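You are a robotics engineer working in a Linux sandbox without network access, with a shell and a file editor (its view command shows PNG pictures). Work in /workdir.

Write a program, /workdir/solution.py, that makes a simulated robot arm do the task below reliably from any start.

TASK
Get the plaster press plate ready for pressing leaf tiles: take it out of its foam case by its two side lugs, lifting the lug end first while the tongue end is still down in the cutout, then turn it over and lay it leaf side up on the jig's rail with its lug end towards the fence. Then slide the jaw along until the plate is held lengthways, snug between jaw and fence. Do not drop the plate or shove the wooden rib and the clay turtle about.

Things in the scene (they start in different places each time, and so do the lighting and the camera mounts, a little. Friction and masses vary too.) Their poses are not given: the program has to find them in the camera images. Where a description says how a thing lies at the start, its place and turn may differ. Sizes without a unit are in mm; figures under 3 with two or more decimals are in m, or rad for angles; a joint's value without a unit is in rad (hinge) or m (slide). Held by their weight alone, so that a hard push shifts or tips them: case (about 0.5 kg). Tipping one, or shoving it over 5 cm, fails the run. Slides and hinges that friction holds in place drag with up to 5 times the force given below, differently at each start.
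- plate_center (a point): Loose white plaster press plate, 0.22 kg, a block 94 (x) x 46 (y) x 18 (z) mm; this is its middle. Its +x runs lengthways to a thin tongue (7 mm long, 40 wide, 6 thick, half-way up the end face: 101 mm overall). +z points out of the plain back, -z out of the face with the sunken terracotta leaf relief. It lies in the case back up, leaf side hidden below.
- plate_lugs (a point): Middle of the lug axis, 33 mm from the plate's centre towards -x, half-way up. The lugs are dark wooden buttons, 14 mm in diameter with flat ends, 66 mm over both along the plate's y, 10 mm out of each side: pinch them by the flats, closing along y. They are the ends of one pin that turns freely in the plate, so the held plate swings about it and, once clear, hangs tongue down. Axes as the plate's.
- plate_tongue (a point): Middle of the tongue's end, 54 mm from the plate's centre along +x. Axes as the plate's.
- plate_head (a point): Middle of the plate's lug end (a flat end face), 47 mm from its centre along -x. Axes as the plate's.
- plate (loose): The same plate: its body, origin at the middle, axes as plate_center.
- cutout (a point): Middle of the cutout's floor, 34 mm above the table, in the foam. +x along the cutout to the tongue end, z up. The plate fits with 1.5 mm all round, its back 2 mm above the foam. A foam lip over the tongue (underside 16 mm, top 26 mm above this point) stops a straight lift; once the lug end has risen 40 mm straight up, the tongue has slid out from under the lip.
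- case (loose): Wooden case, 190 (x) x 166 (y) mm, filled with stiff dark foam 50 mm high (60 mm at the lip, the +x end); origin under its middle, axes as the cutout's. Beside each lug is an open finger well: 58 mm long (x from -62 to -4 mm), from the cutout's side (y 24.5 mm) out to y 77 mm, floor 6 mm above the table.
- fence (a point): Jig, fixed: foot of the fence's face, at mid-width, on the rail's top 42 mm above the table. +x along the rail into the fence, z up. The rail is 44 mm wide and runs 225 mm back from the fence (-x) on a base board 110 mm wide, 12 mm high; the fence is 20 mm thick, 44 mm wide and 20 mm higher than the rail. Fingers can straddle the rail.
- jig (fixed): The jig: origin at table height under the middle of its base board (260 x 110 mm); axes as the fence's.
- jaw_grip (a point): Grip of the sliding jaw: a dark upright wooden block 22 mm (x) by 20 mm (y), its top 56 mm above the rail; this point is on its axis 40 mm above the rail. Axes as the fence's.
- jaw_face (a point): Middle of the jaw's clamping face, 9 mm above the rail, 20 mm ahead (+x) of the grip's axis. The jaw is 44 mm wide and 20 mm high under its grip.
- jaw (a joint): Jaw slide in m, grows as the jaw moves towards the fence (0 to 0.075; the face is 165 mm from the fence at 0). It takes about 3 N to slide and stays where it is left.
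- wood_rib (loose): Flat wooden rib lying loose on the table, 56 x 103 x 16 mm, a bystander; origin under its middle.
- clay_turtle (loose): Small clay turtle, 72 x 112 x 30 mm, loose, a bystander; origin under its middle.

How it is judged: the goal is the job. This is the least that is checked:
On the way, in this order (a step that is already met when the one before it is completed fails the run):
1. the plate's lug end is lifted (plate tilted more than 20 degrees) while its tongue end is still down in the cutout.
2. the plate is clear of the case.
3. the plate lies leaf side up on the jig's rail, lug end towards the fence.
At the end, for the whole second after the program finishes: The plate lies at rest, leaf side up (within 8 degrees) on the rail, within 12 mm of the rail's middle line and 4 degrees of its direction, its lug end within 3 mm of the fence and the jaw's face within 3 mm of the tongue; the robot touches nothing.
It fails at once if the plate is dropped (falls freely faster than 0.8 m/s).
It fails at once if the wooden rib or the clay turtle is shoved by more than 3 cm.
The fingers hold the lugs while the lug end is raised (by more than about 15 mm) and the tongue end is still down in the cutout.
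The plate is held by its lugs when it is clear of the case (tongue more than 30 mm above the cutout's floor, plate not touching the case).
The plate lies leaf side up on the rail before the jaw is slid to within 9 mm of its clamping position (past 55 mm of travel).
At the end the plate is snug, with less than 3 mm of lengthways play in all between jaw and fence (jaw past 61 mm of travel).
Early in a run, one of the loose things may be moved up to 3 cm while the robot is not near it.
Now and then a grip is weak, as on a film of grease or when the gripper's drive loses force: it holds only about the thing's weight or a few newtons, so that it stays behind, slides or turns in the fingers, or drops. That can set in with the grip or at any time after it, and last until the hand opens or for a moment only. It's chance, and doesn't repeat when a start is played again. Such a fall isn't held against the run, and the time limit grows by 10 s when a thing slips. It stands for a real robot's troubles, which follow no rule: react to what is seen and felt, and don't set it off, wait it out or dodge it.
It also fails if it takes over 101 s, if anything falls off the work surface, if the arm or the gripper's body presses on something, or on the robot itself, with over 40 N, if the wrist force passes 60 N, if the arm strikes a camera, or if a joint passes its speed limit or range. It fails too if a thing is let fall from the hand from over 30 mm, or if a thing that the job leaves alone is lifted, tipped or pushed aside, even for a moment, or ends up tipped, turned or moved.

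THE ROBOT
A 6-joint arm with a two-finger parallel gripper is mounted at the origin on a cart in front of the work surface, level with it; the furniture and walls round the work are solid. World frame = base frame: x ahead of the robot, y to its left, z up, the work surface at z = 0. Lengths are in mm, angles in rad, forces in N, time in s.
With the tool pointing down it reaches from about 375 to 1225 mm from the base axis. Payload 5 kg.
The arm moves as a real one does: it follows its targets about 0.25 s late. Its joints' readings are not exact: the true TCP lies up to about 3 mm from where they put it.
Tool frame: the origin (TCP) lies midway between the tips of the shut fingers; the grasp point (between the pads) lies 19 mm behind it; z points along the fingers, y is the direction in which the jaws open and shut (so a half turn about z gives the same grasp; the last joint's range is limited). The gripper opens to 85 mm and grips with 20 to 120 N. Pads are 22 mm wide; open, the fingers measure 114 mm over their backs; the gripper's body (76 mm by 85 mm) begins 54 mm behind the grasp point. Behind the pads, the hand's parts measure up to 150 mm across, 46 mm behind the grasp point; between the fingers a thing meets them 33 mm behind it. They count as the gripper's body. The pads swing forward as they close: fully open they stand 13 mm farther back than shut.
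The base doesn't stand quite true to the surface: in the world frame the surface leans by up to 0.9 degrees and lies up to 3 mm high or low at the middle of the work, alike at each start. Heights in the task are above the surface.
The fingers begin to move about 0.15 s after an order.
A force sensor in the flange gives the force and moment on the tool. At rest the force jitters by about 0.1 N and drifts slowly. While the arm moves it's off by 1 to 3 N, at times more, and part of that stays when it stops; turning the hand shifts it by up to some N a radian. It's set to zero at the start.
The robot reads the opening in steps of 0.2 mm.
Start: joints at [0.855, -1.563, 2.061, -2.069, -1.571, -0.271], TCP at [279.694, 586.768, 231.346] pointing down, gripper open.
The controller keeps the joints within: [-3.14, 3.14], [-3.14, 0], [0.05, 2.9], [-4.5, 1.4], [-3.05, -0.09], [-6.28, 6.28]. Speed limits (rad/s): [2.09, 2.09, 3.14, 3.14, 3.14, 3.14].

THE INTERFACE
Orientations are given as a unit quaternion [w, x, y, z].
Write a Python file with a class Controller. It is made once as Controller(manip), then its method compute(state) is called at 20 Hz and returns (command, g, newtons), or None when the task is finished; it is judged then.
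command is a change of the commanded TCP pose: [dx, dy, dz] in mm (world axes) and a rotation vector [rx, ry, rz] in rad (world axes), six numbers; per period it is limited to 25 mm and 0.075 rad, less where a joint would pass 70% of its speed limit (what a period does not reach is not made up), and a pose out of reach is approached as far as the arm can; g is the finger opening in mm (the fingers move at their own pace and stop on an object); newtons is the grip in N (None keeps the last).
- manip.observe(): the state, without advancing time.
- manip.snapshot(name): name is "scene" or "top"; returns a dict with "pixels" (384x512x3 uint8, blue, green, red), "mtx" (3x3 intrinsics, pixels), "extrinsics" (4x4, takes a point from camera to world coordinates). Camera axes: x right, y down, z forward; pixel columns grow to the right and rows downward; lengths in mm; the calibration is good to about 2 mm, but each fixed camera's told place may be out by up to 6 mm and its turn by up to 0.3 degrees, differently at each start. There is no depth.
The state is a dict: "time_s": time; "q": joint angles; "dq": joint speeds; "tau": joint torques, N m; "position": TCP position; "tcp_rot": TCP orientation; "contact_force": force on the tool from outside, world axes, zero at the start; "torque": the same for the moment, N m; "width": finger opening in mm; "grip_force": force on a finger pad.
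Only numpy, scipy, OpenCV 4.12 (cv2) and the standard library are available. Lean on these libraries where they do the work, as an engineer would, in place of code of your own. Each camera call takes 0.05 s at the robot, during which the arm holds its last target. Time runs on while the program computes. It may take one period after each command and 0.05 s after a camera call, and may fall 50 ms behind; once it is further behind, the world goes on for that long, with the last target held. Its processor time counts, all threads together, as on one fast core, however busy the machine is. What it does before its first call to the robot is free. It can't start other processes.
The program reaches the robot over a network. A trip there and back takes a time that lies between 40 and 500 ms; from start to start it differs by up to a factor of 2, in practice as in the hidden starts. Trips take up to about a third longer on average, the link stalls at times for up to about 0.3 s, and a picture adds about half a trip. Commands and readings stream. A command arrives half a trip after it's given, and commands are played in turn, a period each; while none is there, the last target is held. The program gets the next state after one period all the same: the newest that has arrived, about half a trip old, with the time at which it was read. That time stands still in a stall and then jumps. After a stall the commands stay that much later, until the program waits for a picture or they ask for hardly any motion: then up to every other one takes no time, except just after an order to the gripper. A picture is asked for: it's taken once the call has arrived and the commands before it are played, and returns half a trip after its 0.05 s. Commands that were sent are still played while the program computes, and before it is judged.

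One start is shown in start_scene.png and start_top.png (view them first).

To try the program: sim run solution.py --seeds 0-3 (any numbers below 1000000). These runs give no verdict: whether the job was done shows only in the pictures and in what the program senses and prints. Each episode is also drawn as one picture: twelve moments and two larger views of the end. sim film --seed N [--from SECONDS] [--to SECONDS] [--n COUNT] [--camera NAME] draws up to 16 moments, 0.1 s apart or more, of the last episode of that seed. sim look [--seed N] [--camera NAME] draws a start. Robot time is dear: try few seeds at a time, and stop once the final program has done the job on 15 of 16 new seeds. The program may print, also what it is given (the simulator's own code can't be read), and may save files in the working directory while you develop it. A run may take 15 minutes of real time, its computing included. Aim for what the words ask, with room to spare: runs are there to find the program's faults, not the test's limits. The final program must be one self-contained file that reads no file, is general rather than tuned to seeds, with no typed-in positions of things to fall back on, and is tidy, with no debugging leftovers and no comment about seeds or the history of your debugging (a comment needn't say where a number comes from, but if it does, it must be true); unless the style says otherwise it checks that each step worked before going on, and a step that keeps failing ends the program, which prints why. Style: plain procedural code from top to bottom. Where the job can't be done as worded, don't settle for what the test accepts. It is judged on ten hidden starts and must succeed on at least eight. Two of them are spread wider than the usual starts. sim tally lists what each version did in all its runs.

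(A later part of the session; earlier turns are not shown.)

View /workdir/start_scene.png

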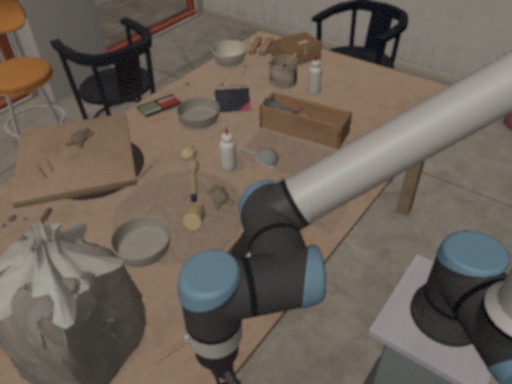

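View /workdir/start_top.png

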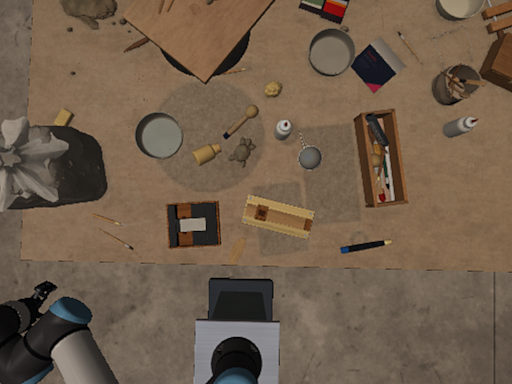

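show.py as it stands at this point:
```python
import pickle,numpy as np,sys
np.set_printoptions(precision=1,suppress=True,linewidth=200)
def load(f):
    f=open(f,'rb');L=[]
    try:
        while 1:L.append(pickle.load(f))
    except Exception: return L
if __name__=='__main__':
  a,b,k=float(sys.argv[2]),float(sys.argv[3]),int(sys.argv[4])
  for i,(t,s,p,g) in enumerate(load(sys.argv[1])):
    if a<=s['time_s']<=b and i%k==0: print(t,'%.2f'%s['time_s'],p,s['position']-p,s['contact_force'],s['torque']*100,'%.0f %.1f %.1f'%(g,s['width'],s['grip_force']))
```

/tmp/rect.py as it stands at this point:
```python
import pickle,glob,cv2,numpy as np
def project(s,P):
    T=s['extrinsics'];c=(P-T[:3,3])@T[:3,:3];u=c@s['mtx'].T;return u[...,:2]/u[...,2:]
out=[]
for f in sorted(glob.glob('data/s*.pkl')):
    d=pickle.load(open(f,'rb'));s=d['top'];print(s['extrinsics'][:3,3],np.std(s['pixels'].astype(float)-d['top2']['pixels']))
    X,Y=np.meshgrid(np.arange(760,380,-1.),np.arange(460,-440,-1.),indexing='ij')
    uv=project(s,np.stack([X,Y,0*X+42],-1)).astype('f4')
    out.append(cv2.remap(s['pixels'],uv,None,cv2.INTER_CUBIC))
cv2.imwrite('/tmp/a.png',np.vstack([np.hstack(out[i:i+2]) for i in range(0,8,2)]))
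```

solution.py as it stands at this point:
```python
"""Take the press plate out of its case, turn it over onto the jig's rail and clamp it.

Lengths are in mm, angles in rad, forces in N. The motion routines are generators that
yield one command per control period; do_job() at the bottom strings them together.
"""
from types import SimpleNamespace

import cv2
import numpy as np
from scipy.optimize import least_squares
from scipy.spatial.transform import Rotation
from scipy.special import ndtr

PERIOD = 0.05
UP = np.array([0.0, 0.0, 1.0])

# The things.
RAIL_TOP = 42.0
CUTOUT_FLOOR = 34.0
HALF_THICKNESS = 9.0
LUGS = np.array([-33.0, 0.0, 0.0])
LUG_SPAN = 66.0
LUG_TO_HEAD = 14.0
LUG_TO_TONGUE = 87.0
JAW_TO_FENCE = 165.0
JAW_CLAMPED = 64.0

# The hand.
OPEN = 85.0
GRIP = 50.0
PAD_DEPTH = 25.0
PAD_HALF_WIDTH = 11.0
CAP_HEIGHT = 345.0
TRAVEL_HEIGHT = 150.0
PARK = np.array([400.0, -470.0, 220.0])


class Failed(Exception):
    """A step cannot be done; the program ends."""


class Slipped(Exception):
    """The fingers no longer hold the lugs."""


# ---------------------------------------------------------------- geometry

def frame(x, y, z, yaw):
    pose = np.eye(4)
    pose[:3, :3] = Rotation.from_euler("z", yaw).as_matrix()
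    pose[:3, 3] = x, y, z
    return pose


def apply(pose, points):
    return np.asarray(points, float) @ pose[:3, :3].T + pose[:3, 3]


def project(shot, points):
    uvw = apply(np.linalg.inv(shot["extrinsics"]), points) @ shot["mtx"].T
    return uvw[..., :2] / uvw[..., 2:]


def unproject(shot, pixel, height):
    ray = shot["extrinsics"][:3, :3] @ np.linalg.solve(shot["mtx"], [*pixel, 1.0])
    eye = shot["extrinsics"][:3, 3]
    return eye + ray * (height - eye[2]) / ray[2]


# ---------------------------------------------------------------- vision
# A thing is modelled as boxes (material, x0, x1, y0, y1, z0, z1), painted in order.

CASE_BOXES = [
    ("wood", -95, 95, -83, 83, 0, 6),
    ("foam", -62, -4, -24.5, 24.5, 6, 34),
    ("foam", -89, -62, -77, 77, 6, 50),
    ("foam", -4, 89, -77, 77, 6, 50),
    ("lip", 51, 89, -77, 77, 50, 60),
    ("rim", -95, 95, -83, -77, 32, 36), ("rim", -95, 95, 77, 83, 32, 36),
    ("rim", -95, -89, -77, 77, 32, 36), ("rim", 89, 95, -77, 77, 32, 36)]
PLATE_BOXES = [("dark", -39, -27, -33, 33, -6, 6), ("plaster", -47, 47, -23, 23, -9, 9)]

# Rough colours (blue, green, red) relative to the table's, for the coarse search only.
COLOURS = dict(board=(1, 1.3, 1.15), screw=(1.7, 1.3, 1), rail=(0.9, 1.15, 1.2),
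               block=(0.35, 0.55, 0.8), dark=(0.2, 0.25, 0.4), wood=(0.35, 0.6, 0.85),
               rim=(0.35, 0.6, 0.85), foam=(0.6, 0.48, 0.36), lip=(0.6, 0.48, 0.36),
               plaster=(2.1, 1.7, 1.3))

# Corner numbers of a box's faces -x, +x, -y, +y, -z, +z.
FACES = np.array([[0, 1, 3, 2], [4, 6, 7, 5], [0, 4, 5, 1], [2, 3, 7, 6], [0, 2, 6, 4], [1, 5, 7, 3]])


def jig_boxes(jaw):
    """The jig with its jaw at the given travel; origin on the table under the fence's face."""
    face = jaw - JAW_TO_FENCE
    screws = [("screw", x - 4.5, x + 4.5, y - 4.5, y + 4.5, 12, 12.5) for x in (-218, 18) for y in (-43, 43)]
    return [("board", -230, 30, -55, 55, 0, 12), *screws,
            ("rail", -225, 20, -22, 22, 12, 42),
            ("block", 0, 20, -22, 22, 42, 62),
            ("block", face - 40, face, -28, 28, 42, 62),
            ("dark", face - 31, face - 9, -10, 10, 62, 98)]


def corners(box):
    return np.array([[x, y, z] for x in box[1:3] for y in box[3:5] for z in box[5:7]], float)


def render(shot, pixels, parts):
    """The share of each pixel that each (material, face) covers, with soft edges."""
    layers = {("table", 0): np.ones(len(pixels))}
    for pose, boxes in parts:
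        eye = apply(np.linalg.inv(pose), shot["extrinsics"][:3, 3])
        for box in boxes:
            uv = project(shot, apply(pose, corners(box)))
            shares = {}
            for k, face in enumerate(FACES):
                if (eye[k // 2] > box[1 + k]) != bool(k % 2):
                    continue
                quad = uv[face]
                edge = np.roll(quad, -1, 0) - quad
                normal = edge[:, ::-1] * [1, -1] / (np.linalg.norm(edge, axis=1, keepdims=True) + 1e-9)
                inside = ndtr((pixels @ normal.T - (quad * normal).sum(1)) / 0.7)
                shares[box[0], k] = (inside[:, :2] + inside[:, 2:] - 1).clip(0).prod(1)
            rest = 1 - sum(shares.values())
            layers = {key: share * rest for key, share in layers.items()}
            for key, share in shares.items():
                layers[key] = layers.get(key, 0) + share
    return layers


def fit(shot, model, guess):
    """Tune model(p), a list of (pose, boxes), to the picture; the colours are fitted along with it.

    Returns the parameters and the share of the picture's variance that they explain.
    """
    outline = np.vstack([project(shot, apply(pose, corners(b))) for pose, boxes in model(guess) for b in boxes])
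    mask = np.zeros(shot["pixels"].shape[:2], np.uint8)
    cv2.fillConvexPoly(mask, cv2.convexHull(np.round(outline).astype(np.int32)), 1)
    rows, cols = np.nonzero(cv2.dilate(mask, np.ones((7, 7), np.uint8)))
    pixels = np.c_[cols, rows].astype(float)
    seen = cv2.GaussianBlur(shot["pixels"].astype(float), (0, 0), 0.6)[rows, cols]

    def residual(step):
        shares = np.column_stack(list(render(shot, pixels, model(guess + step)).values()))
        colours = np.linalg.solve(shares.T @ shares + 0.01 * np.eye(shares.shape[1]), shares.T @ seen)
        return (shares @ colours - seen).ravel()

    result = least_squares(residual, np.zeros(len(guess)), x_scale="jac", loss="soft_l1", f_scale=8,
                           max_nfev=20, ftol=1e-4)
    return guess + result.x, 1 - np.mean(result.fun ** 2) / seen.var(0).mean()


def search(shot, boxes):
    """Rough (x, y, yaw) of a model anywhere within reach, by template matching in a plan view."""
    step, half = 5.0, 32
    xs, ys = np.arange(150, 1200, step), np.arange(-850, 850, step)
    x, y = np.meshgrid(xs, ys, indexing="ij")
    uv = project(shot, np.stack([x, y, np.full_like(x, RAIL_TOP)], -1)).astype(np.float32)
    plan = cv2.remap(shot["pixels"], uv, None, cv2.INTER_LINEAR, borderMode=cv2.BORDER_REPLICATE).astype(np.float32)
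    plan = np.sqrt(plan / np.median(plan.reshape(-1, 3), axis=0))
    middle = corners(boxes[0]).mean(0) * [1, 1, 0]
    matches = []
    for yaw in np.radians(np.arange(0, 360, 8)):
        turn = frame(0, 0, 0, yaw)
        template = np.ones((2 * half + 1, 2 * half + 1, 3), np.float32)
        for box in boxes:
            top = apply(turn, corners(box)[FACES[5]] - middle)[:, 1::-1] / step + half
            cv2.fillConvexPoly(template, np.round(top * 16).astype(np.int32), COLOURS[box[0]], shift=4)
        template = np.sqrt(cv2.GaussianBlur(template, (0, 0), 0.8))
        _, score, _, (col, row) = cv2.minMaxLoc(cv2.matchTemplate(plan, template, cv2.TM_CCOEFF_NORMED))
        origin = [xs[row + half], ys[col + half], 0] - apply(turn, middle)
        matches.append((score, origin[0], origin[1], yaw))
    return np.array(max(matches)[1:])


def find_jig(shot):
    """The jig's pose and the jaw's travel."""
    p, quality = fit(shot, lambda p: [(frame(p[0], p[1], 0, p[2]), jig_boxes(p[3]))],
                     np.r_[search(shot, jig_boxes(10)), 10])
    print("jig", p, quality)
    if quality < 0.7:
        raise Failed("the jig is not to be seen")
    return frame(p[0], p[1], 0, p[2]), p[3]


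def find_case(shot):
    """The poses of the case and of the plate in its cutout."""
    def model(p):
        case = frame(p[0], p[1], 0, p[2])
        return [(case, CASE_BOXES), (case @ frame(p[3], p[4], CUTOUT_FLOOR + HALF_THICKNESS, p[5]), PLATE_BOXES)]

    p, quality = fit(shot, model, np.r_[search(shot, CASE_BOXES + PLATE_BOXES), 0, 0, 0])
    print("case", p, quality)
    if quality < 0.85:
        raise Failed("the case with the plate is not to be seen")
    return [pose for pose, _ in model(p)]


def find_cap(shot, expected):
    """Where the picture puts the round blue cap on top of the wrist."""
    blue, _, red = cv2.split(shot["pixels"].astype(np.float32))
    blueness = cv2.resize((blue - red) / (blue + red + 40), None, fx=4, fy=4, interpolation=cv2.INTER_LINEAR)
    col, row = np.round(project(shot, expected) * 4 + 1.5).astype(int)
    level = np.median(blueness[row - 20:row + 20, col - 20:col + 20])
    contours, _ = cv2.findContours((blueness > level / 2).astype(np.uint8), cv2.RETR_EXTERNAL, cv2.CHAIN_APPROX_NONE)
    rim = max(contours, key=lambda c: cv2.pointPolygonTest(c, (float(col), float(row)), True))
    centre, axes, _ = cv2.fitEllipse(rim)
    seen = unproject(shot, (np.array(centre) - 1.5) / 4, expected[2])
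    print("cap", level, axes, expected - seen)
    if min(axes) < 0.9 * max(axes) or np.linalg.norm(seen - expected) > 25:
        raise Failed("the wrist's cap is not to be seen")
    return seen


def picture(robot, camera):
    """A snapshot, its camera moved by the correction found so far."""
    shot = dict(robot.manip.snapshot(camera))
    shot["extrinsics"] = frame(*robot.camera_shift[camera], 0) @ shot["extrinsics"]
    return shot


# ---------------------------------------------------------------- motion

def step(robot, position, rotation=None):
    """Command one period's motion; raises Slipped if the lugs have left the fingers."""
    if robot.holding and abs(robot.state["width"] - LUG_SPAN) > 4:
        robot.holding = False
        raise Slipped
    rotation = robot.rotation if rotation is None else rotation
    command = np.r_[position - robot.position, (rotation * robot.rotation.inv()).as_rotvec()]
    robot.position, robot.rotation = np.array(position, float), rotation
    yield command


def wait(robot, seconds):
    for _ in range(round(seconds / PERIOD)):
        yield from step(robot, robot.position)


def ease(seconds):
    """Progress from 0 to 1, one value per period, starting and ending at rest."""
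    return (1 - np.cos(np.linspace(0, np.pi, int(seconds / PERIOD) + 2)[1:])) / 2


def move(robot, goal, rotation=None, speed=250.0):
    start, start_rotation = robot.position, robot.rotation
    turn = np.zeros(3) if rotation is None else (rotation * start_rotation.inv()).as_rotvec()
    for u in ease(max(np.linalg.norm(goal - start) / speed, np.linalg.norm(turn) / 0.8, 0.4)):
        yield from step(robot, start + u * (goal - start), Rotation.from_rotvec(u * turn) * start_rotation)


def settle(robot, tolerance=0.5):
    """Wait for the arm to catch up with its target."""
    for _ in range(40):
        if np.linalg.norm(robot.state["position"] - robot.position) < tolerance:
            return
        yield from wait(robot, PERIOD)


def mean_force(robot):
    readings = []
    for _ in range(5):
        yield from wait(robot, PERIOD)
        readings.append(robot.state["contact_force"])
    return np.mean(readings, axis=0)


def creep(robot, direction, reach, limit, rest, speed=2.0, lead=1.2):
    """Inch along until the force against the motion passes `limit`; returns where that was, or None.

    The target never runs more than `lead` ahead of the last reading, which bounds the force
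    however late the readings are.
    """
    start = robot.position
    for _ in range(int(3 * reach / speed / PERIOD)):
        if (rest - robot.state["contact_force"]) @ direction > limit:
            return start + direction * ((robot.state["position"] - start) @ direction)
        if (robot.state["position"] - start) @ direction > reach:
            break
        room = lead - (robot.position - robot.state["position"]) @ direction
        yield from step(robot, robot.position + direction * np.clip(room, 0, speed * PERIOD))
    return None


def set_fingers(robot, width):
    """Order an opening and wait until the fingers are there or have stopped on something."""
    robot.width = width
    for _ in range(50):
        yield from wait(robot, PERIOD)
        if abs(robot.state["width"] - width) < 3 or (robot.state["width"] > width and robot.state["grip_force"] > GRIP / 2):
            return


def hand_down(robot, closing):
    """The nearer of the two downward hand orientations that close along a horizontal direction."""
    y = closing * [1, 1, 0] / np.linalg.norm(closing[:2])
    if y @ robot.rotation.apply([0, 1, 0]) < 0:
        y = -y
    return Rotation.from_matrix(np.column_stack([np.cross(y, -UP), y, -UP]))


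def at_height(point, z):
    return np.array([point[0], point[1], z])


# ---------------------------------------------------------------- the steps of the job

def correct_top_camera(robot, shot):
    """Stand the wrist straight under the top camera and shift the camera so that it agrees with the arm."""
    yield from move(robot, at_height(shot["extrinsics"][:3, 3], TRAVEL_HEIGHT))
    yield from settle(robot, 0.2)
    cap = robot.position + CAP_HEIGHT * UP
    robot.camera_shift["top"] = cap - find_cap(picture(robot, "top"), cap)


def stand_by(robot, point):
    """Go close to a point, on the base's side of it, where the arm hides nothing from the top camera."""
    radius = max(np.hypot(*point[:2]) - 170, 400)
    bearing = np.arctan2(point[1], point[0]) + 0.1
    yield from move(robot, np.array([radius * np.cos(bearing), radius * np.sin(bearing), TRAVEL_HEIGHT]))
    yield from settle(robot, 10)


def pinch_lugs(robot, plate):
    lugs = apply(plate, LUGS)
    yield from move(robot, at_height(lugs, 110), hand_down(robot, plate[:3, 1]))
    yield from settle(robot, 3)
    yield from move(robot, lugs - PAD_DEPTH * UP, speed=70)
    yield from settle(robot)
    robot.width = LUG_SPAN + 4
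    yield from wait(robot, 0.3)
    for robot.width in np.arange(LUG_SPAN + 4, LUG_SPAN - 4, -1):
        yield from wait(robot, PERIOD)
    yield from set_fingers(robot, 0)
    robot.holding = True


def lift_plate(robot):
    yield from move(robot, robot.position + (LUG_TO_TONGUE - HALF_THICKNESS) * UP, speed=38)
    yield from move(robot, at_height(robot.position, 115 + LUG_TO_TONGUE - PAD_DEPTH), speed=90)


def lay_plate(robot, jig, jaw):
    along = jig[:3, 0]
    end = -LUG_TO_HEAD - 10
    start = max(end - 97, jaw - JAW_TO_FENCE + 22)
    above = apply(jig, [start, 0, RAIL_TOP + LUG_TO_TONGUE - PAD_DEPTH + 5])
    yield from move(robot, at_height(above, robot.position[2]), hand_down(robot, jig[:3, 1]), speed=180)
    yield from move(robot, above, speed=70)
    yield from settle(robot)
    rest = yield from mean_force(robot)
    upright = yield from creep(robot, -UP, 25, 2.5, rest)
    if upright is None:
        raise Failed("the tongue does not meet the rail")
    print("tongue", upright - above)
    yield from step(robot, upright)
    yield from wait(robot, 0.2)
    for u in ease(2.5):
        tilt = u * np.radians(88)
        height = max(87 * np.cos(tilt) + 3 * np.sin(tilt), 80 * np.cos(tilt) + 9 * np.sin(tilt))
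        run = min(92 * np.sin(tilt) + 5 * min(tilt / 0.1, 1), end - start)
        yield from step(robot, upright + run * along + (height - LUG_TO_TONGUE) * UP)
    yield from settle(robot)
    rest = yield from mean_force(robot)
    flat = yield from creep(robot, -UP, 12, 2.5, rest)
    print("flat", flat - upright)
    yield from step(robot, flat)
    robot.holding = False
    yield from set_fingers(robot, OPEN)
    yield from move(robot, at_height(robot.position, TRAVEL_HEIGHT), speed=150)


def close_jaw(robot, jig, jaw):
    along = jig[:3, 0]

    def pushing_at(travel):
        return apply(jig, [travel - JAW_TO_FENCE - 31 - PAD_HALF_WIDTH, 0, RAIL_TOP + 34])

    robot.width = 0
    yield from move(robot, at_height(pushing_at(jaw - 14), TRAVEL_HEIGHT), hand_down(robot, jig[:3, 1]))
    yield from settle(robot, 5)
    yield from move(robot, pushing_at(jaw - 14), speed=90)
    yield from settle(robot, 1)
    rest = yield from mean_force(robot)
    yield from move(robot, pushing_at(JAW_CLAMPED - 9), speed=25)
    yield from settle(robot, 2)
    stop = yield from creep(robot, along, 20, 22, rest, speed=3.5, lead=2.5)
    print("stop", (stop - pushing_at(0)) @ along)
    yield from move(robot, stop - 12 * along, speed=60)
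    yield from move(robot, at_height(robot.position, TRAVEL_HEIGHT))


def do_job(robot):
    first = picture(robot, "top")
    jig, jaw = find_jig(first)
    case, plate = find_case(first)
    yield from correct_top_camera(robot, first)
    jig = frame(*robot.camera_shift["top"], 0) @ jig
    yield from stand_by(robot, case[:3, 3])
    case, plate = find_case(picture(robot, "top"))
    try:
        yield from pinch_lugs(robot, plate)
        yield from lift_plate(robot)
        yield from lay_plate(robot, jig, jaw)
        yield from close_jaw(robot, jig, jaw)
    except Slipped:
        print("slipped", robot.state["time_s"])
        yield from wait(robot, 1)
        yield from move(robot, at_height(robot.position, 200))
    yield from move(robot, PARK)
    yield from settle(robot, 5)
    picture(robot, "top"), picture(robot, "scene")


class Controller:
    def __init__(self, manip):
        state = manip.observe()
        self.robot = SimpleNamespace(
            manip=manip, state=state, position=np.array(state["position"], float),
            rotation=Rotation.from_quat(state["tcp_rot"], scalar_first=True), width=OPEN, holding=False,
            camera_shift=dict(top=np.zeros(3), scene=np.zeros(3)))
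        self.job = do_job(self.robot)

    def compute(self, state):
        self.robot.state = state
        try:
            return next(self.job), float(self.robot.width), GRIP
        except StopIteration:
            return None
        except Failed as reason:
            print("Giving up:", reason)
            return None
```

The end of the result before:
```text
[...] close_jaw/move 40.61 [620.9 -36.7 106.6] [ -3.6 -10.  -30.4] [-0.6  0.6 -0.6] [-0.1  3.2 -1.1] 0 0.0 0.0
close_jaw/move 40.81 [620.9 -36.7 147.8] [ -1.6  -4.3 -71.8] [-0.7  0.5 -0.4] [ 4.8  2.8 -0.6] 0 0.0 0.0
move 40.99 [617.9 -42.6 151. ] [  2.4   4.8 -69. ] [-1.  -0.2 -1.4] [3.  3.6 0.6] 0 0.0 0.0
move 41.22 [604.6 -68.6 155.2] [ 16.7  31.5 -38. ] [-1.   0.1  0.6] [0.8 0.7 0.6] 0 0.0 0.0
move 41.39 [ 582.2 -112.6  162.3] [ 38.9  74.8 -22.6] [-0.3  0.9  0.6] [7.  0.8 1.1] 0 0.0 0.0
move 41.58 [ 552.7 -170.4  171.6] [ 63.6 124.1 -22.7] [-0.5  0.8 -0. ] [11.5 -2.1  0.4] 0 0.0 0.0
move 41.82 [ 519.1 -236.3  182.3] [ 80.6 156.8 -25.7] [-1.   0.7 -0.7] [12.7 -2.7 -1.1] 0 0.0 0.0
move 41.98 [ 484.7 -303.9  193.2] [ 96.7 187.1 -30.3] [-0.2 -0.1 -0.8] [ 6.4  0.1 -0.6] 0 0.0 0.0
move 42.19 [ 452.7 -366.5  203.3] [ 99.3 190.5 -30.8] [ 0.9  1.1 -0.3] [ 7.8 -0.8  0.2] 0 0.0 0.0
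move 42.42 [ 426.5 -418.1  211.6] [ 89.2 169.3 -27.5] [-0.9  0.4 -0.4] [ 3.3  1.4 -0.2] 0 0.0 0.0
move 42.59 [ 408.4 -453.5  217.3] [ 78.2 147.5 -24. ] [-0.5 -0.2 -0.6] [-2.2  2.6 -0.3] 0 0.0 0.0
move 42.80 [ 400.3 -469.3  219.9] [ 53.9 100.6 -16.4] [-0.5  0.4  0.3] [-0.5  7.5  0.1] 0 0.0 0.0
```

```bash
cd /workdir; sim run dev.py --seeds 1-8
```

```text
seed 1: ran (45.28 s, 3.41 s of it while the program computed)
  peaks (forces smoothed over 0.04 s; joint_speed as a share of its limit): {'wrist_N': 52.09, 'joint_speed': 0.36}
  printed:
    LOG 60946
    jig [ 472.33 -186.91    4.74    6.83] 0.9041918067593389
    case [596.38 263.43   5.03   1.71  -0.37   0.01] 0.9848336071421245
    cap 0.22012812 (144.5145263671875, 148.28292846679688) [ 6.48 -5.15  0.  ]
    case [602.86 258.27   5.03   1.68  -0.36   0.01] 0.9843361100776629
    tongue [ 0.   0.  -1.5]
    flat [  2.38 -96.91 -77.61]
    stop 65.13510501641198
seed 2: ran (47.09 s, 3.11 s of it while the program computed)
  peaks (forces smoothed over 0.04 s; joint_speed as a share of its limit): {'wrist_N': 38.64, 'joint_speed': 0.36}
  printed:
    LOG 68916
    jig [ 511.1  -223.19    4.47    8.71] 0.9171133871193651
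    case [613.22 224.85   4.42   1.75  -0.09   0.  ] 0.9679611005643622
    cap 0.2487614 (140.27101135253906, 144.18646240234375) [-0.66 -0.91  0.  ]
    case [612.56 223.94   4.42   1.74  -0.09   0.  ] 0.9669136711572767
    tongue [ 0.    0.   -1.57]
    flat [-23.72 -94.   -77.52]
    stop 64.11692531838074
seed 3: ran (44.31 s, 2.62 s of it while the program computed)
  peaks (forces smoothed over 0.04 s; joint_speed as a share of its limit): {'wrist_N': 48.84, 'joint_speed': 0.34}
  printed:
    LOG 78571
    jig [ 544.69 -404.69    4.72    7.36] 0.9147193078291728
    case [601.8  197.54   4.77   1.41  -0.41   0.01] 0.963769715829765
    cap 0.23370737 (142.2020263671875, 145.92564392089844) [2.76 3.74 0.  ]
    case [604.55 201.28   4.77   1.4   -0.41   0.01] 0.9631765699392082
    tongue [ 0.    0.   -0.73]
    flat [  1.12 -96.94 -77.51]
    stop 59.390045514798835
seed 4: ran (43.96 s, 3.23 s of it while the program computed)
  peaks (forces smoothed over 0.04 s; joint_speed as a share of its limit): {'wrist_N': 43.14, 'joint_speed': 0.35}
  printed:
    LOG 58523
    jig [ 545.13 -321.58    4.69    8.5 ] 0.9037508881759986
    case [580.85 210.37   4.42   1.29   0.4    0.  ] 0.9717126699830149
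    cap 0.23819849 (145.4281463623047, 148.98287963867188) [ 6.59 -3.71  0.  ]
    case [587.45 206.66   4.42   1.29   0.4    0.  ] 0.9723226160982122
    tongue [ 0.    0.   -1.21]
    flat [ -2.04 -96.92 -77.51]
    stop 64.32009926465854
seed 5: ran (46.68 s, 3.3 s of it while the program computed)
  peaks (forces smoothed over 0.04 s; joint_speed as a share of its limit): {'wrist_N': 35.89, 'joint_speed': 0.37}
  printed:
    LOG 63241
    jig [ 588.64 -316.23    4.52    7.98] 0.9239467126356857
    case [502.4  192.07   4.56   1.58   1.02   0.01] 0.9666394060181575
    cap 0.19782454 (141.04872131347656, 144.42440795898438) [ 3.4  -0.49  0.  ]
    case [505.82 191.57   4.56   1.58   0.99   0.01] 0.9649688022620122
    tongue [ 0.    0.   -1.79]
    flat [-18.48 -95.17 -77.43]
    stop 62.77245349425639
seed 6: ran (44.42 s, 2.73 s of it while the program computed)
  peaks (forces smoothed over 0.04 s; joint_speed as a share of its limit): {'wrist_N': 49.51, 'joint_speed': 0.36}
  printed:
    LOG 50488
    jig [ 588.35 -367.7     4.96   -0.93] 0.8711454337986183
    case [525.13 105.34   4.63   1.33   1.18   0.01] 0.9653675968981648
    cap 0.23657751 (141.16732788085938, 144.906494140625) [4.63 0.47 0.  ]
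    case [529.77 105.81   4.63   1.34   1.16   0.01] 0.9566467447128308
    tongue [ 0.    0.   -1.76]
    flat [ 23.84 -93.97 -77.6 ]
    stop 59.54667001438913
seed 7: ran (44.33 s, 3.44 s of it while the program computed)
  peaks (forces smoothed over 0.04 s; joint_speed as a share of its limit): {'wrist_N': 43.52, 'joint_speed': 0.35}
  printed:
    LOG 67385
    jig [ 492.56 -299.81    4.56    4.46] 0.9286020058410761
    case [557.62 239.22   4.52   1.73   0.89   0.  ] 0.9740168593795634
    cap 0.20813507 (146.35169982910156, 150.45445251464844) [5.64 1.29 0.  ]
    case [563.26 240.5    4.52   1.73   0.87   0.  ] 0.97238326946163
    tongue [ 0.    0.   -1.09]
    flat [-14.95 -95.78 -77.45]
    stop 62.3350679339729
seed 8: ran (43.15 s, 3.14 s of it while the program computed)
  peaks (forces smoothed over 0.04 s; joint_speed as a share of its limit): {'wrist_N': 39.21, 'joint_speed': 0.36}
  printed:
    LOG 61202
    jig [ 518.32 -336.44    4.54    2.55] 0.901205530163037
    case [503.39 275.06   4.91   2.08  -0.09   0.  ] 0.9677902947036554
    cap 0.18745808 (143.01495361328125, 146.16470336914062) [3.47 3.18 0.  ]
    case [506.85 278.24   4.91   2.08  -0.08   0.  ] 0.9673910118360819
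    tongue [ 0.    0.   -0.95]
    flat [-16.9  -95.46 -77.52]
    stop 61.326791689866155
seed 1 drawn, picture: /workdir/pics/film_19_1.png
seed 2 drawn, picture: /workdir/pics/film_19_2.png
seed 3 drawn, picture: /workdir/pics/film_19_3.png
seed 4 drawn, picture: /workdir/pics/film_19_4.png
seed 5 drawn, picture: /workdir/pics/film_19_5.png
seed 6 drawn, picture: /workdir/pics/film_19_6.png
seed 7 drawn, picture: /workdir/pics/film_19_7.png
seed 8 drawn, picture: /workdir/pics/film_19_8.png
8 run
```

```bash
cd /workdir; cat > summ.py <<'E'
import sys,pickle,glob,cv2,numpy as np
from show import load
from solution import project
import itertools
ims=[]
for id in sys.argv[1:]:
    L=load(f'data/log_{id}.pkl');out=[]
    for k,g in itertools.groupby(L,key=lambda r:r[0].split('/')[0]):
        g=list(g);F=np.array([np.linalg.norm(r[1]['contact_force']) for r in g]);i=F.argmax()
        if F[i]>4: out.append('%s@%.1f %.0fN'%(g[i][0],g[i][1]['time_s'],F[i]))
    h=[r[1] for r in L if r[0].startswith(('lift_plate','lay_plate/creep'))]
    print(id,out,'grip %.0f-%.0f'%(min(s['grip_force'] for s in h),max(s['grip_force'] for s in h)) if h else '')
    s=pickle.load(open(sorted(glob.glob(f'data/pic_{id}_*top.pkl'))[-1],'rb'))
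    X,Y=np.meshgrid(np.arange(720,400,-1.),np.arange(440,-480,-1.),indexing='ij')
    im=cv2.remap(s['pixels'],project(s,np.stack([X,Y,0*X+50],-1)).astype('f4'),None,cv2.INTER_CUBIC)
    cv2.putText(im,id,(5,20),0,.7,(0,255,255),2);ims.append(im)
if len(ims)%2: ims.append(ims[0]*0)
cv2.imwrite('/tmp/a.png',np.vstack([np.hstack(ims[i:i+2]) for i in range(0,len(ims),2)]))
E
python3 summ.py 60946 68916 78571 58523 63241 50488 67385 61202; python3 show.py data/log_60946.pkl 38 42 2
```

View /tmp/a.png

```text
60946 ['pinch_lugs/set_fingers@14.7 8N', 'lift_plate/move@14.8 11N', 'lay_plate/set_fingers@28.7 18N', 'close_jaw/move@40.1 55N', 'move@41.3 4N'] grip 48-56
68916 ['pinch_lugs/set_fingers@15.0 11N', 'lift_plate/move@15.0 13N', 'lay_plate/set_fingers@29.5 16N', 'close_jaw/move@41.7 39N'] grip 47-56
78571 ['pinch_lugs/set_fingers@14.5 11N', 'lift_plate/move@14.6 11N', 'lay_plate/set_fingers@29.4 13N', 'close_jaw/move@39.4 49N'] grip 48-56
58523 ['pinch_lugs/set_fingers@14.3 12N', 'lift_plate/move@14.3 17N', 'lay_plate/set_fingers@28.3 12N', 'close_jaw/move@39.2 43N'] grip 39-56
63241 ['pinch_lugs/set_fingers@15.0 16N', 'lift_plate/move@15.1 21N', 'lay_plate/set_fingers@29.9 15N', 'close_jaw/move@41.4 36N'] grip 44-56
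50488 ['pinch_lugs/set_fingers@14.2 13N', 'lift_plate/move@14.3 14N', 'lay_plate/set_fingers@29.1 14N', 'close_jaw/move@39.5 52N', 'move@40.3 4N'] grip 52-56
67385 ['pinch_lugs/set_fingers@14.7 13N', 'lift_plate/move@14.7 18N', 'lay_plate/set_fingers@28.9 14N', 'close_jaw/move@39.5 44N'] grip 44-56
61202 ['pinch_lugs/set_fingers@14.1 13N', 'lift_plate/move@14.2 13N', 'lay_plate/set_fingers@28.5 12N', 'close_jaw/move@38.5 40N'] grip 47-56
close_jaw/creep 38.04 [475.3 -47.8  76. ] [0.2 2.4 0.2] [-0.5 15.2 12.2] [339.6  47.5  -4.1] 0 0.0 6.4
close_jaw/creep 38.14 [475.3 -48.2  76. ] [0.2 2.4 0.2] [-0.3 15.  12.6] [339.8  47.7  -2.7] 0 0.0 6.4
close_jaw/creep 38.23 [475.3 -48.5  76. ] [0.2 2.4 0.2] [ 0.5 15.2 12. ] [338.3  46.6  -4.2] 0 0.0 6.4
close_jaw/creep 38.33 [475.3 -48.9  76. ] [0.2 2.5 0.2] [ 0.4 14.6 12.1] [338.6  46.7  -4.7] 0 0.0 6.4
close_jaw/creep 38.45 [475.3 -49.2  76. ] [0.2 2.4 0.2] [ 0.2 14.6 12.4] [337.4  47.   -4.3] 0 0.0 6.4
close_jaw/creep 38.54 [475.3 -49.6  76. ] [0.2 2.4 0.2] [ 0.6 14.8 12.4] [338.1  48.7  -3.5] 0 0.0 6.4
close_jaw/creep 38.62 [475.3 -49.9  76. ] [0.2 2.5 0.2] [ 0.3 14.8 12.4] [338.3  45.5  -3.3] 0 0.0 6.4
close_jaw/creep 38.74 [475.3 -50.3  76. ] [0.2 2.4 0.2] [-0.  14.8 12.8] [341.9  48.   -5.1] 0 0.0 6.4
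close_jaw/creep 38.83 [475.4 -50.6  76. ] [0.2 2.4 0.2] [ 0.2 15.  12.6] [338.   47.8  -3.5] 0 0.0 6.4
close_jaw/creep 38.92 [475.4 -51.   76. ] [0.2 2.5 0.2] [-0.  15.  12.6] [339.5  47.3  -2.7] 0 0.0 6.4
close_jaw/creep 38.92 [475.4 -51.   76. ] [0.2 2.5 0.2] [-0.  15.  12.6] [339.5  47.3  -2.7] 0 0.0 6.4
close_jaw/creep 38.92 [475.4 -51.   76. ] [0.2 2.5 0.2] [-0.  15.  12.6] [339.5  47.3  -2.7] 0 0.0 6.4
close_jaw/creep 39.24 [475.4 -51.3  76. ] [0.2 1.8 0.2] [-0.2 15.4 13. ] [339.4  46.1  -3.7] 0 0.0 6.4
close_jaw/creep 39.33 [475.4 -51.7  76. ] [0.2 1.9 0.2] [-0.  15.4 13.1] [339.4  47.9  -3.8] 0 0.0 6.4
close_jaw/creep 39.45 [475.4 -52.   76. ] [0.2 2.1 0.2] [-0.5 15.3 12.9] [339.8  46.4  -4.2] 0 0.0 6.4
close_jaw/creep 39.54 [475.4 -52.4  76. ] [0.2 2.3 0.2] [-0.8 18.8 15.5] [436.3  64.9  -3.7] 0 0.0 8.2
close_jaw/creep 39.62 [475.4 -52.6  76. ] [0.2 2.5 0.2] [-0.8 20.5 16.9] [488.4  70.   -3.5] 0 0.0 9.2
close_jaw/move 39.76 [475.4 -52.3  76. ] [0.3 2.  0.2] [-1.9 25.8 20.4] [622.9  90.1  -3.4] 0 0.0 11.7
close_jaw/move 39.81 [475.3 -49.1  76. ] [ 0.3 -1.2  0.2] [-2.  28.  21.8] [680.5  98.6  -3.5] 0 0.0 12.8
close_jaw/move 39.85 [475.2 -44.2  76. ] [ 0.5 -6.1  0.2] [-2.4 29.9 22.7] [732.7 106.4  -4. ] 0 0.0 13.8
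close_jaw/move 40.05 [475.1 -39.9  76. ] [  0.6 -10.6   0.2] [-4.  39.7 29.8] [1003.   145.7   -3.3] 0 0.0 18.8
close_jaw/move 40.15 [475.  -38.2  76. ] [  0.6 -12.3   0.2] [-4.6 43.6 32.6] [1107.8  161.9   -4.7] 0 0.0 20.8
close_jaw/move 40.23 [475.  -38.2  84.7] [  0.6 -12.2  -8.5] [-4.  39.6 29.6] [993.4 143.2  -3.8] 0 0.0 18.7
close_jaw/move 40.36 [475.  -38.2 106.6] [  0.5 -11.4 -30.3] [1.6 1.9 0.7] [  9.  -10.5  -1.2] 0 0.0 0.3
close_jaw/move 40.38 [475.  -38.2 131.5] [  0.5 -11.2 -55.3] [1.4 1.8 0.6] [-5.3 -0.4 -0.5] 0 0.0 0.0
close_jaw/move 40.53 [475.  -38.2 147.8] [  0.2  -6.3 -71.8] [1.6 2.2 0.1] [ 3.8 -1.  -1.9] 0 0.0 0.0
move 40.65 [474.9 -39.1 150.1] [  0.1  -2.2 -73.6] [ 1.6  1.8 -0.2] [ 5.5 -1.  -3.9] 0 0.0 0.0
move 40.70 [473.8 -45.6 151.2] [  1.2   5.2 -73.1] [ 1.4  1.6 -1.4] [ 3.  -0.6 -0.9] 0 0.0 0.0
move 40.84 [471.5 -58.5 153.3] [  3.5  19.4 -61. ] [ 1.5  2.4 -0.9] [ 2.2 -1.4 -2.9] 0 0.0 0.0
move 40.92 [468.3 -77.3 156.3] [  7.2  38.4 -49.9] [1.2 2.3 0.4] [ 1.7 -1.2 -1.6] 0 0.0 0.0
move 41.02 [ 464.1 -101.5  160.3] [ 11.9  62.6 -37.5] [1.5 2.5 1.3] [ 1.7 -1.3 -2.1] 0 0.0 0.0
move 41.15 [ 459.  -130.3  164.9] [ 16.6  90.7 -26. ] [2.  2.3 0.9] [ 7.2 -1.8 -2. ] 0 0.0 0.0
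move 41.25 [ 453.4 -162.9  170.2] [ 21.4 119.9 -24.9] [1.8 2.9 0.5] [11.6 -1.9 -1. ] 0 0.0 0.0
move 41.34 [ 447.2 -198.2  175.9] [ 26.1 148.2 -26.8] [2.3 2.8 0.6] [14.4 -2.5 -1.2] 0 0.0 0.0
move 41.44 [ 440.8 -235.3  181.9] [ 30.4 172.5 -29.3] [1.6 2.7 1.4] [13.2 -0.8 -2.1] 0 0.0 0.0
move 41.46 [ 434.3 -272.9  188.1] [ 36.5 207.4 -34.8] [1.5 2.3 2.2] [14.3 -4.   0.4] 0 0.0 0.0
move 41.64 [ 427.8 -310.   194.1] [ 36.9 205.9 -33.7] [ 1.5  2.8 -1.8] [11.7 -2.4 -2.3] 0 0.0 0.0
move 41.69 [ 421.7 -345.4  199.8] [ 41.  227.9 -37.2] [ 0.9  4.  -0.5] [10.6 -1.8 -1.8] 0 0.0 0.0
move 41.86 [ 416.  -377.9  205.1] [ 38.6 209.5 -34.1] [0.6 1.2 0.7] [ 6.  -0.8 -1.6] 0 0.0 0.0
move 41.96 [ 411.  -406.8  209.7] [ 38.1 204.  -33.1] [1.2 2.3 0.7] [ 4.9 -2.7 -0.6] 0 0.0 0.0
```

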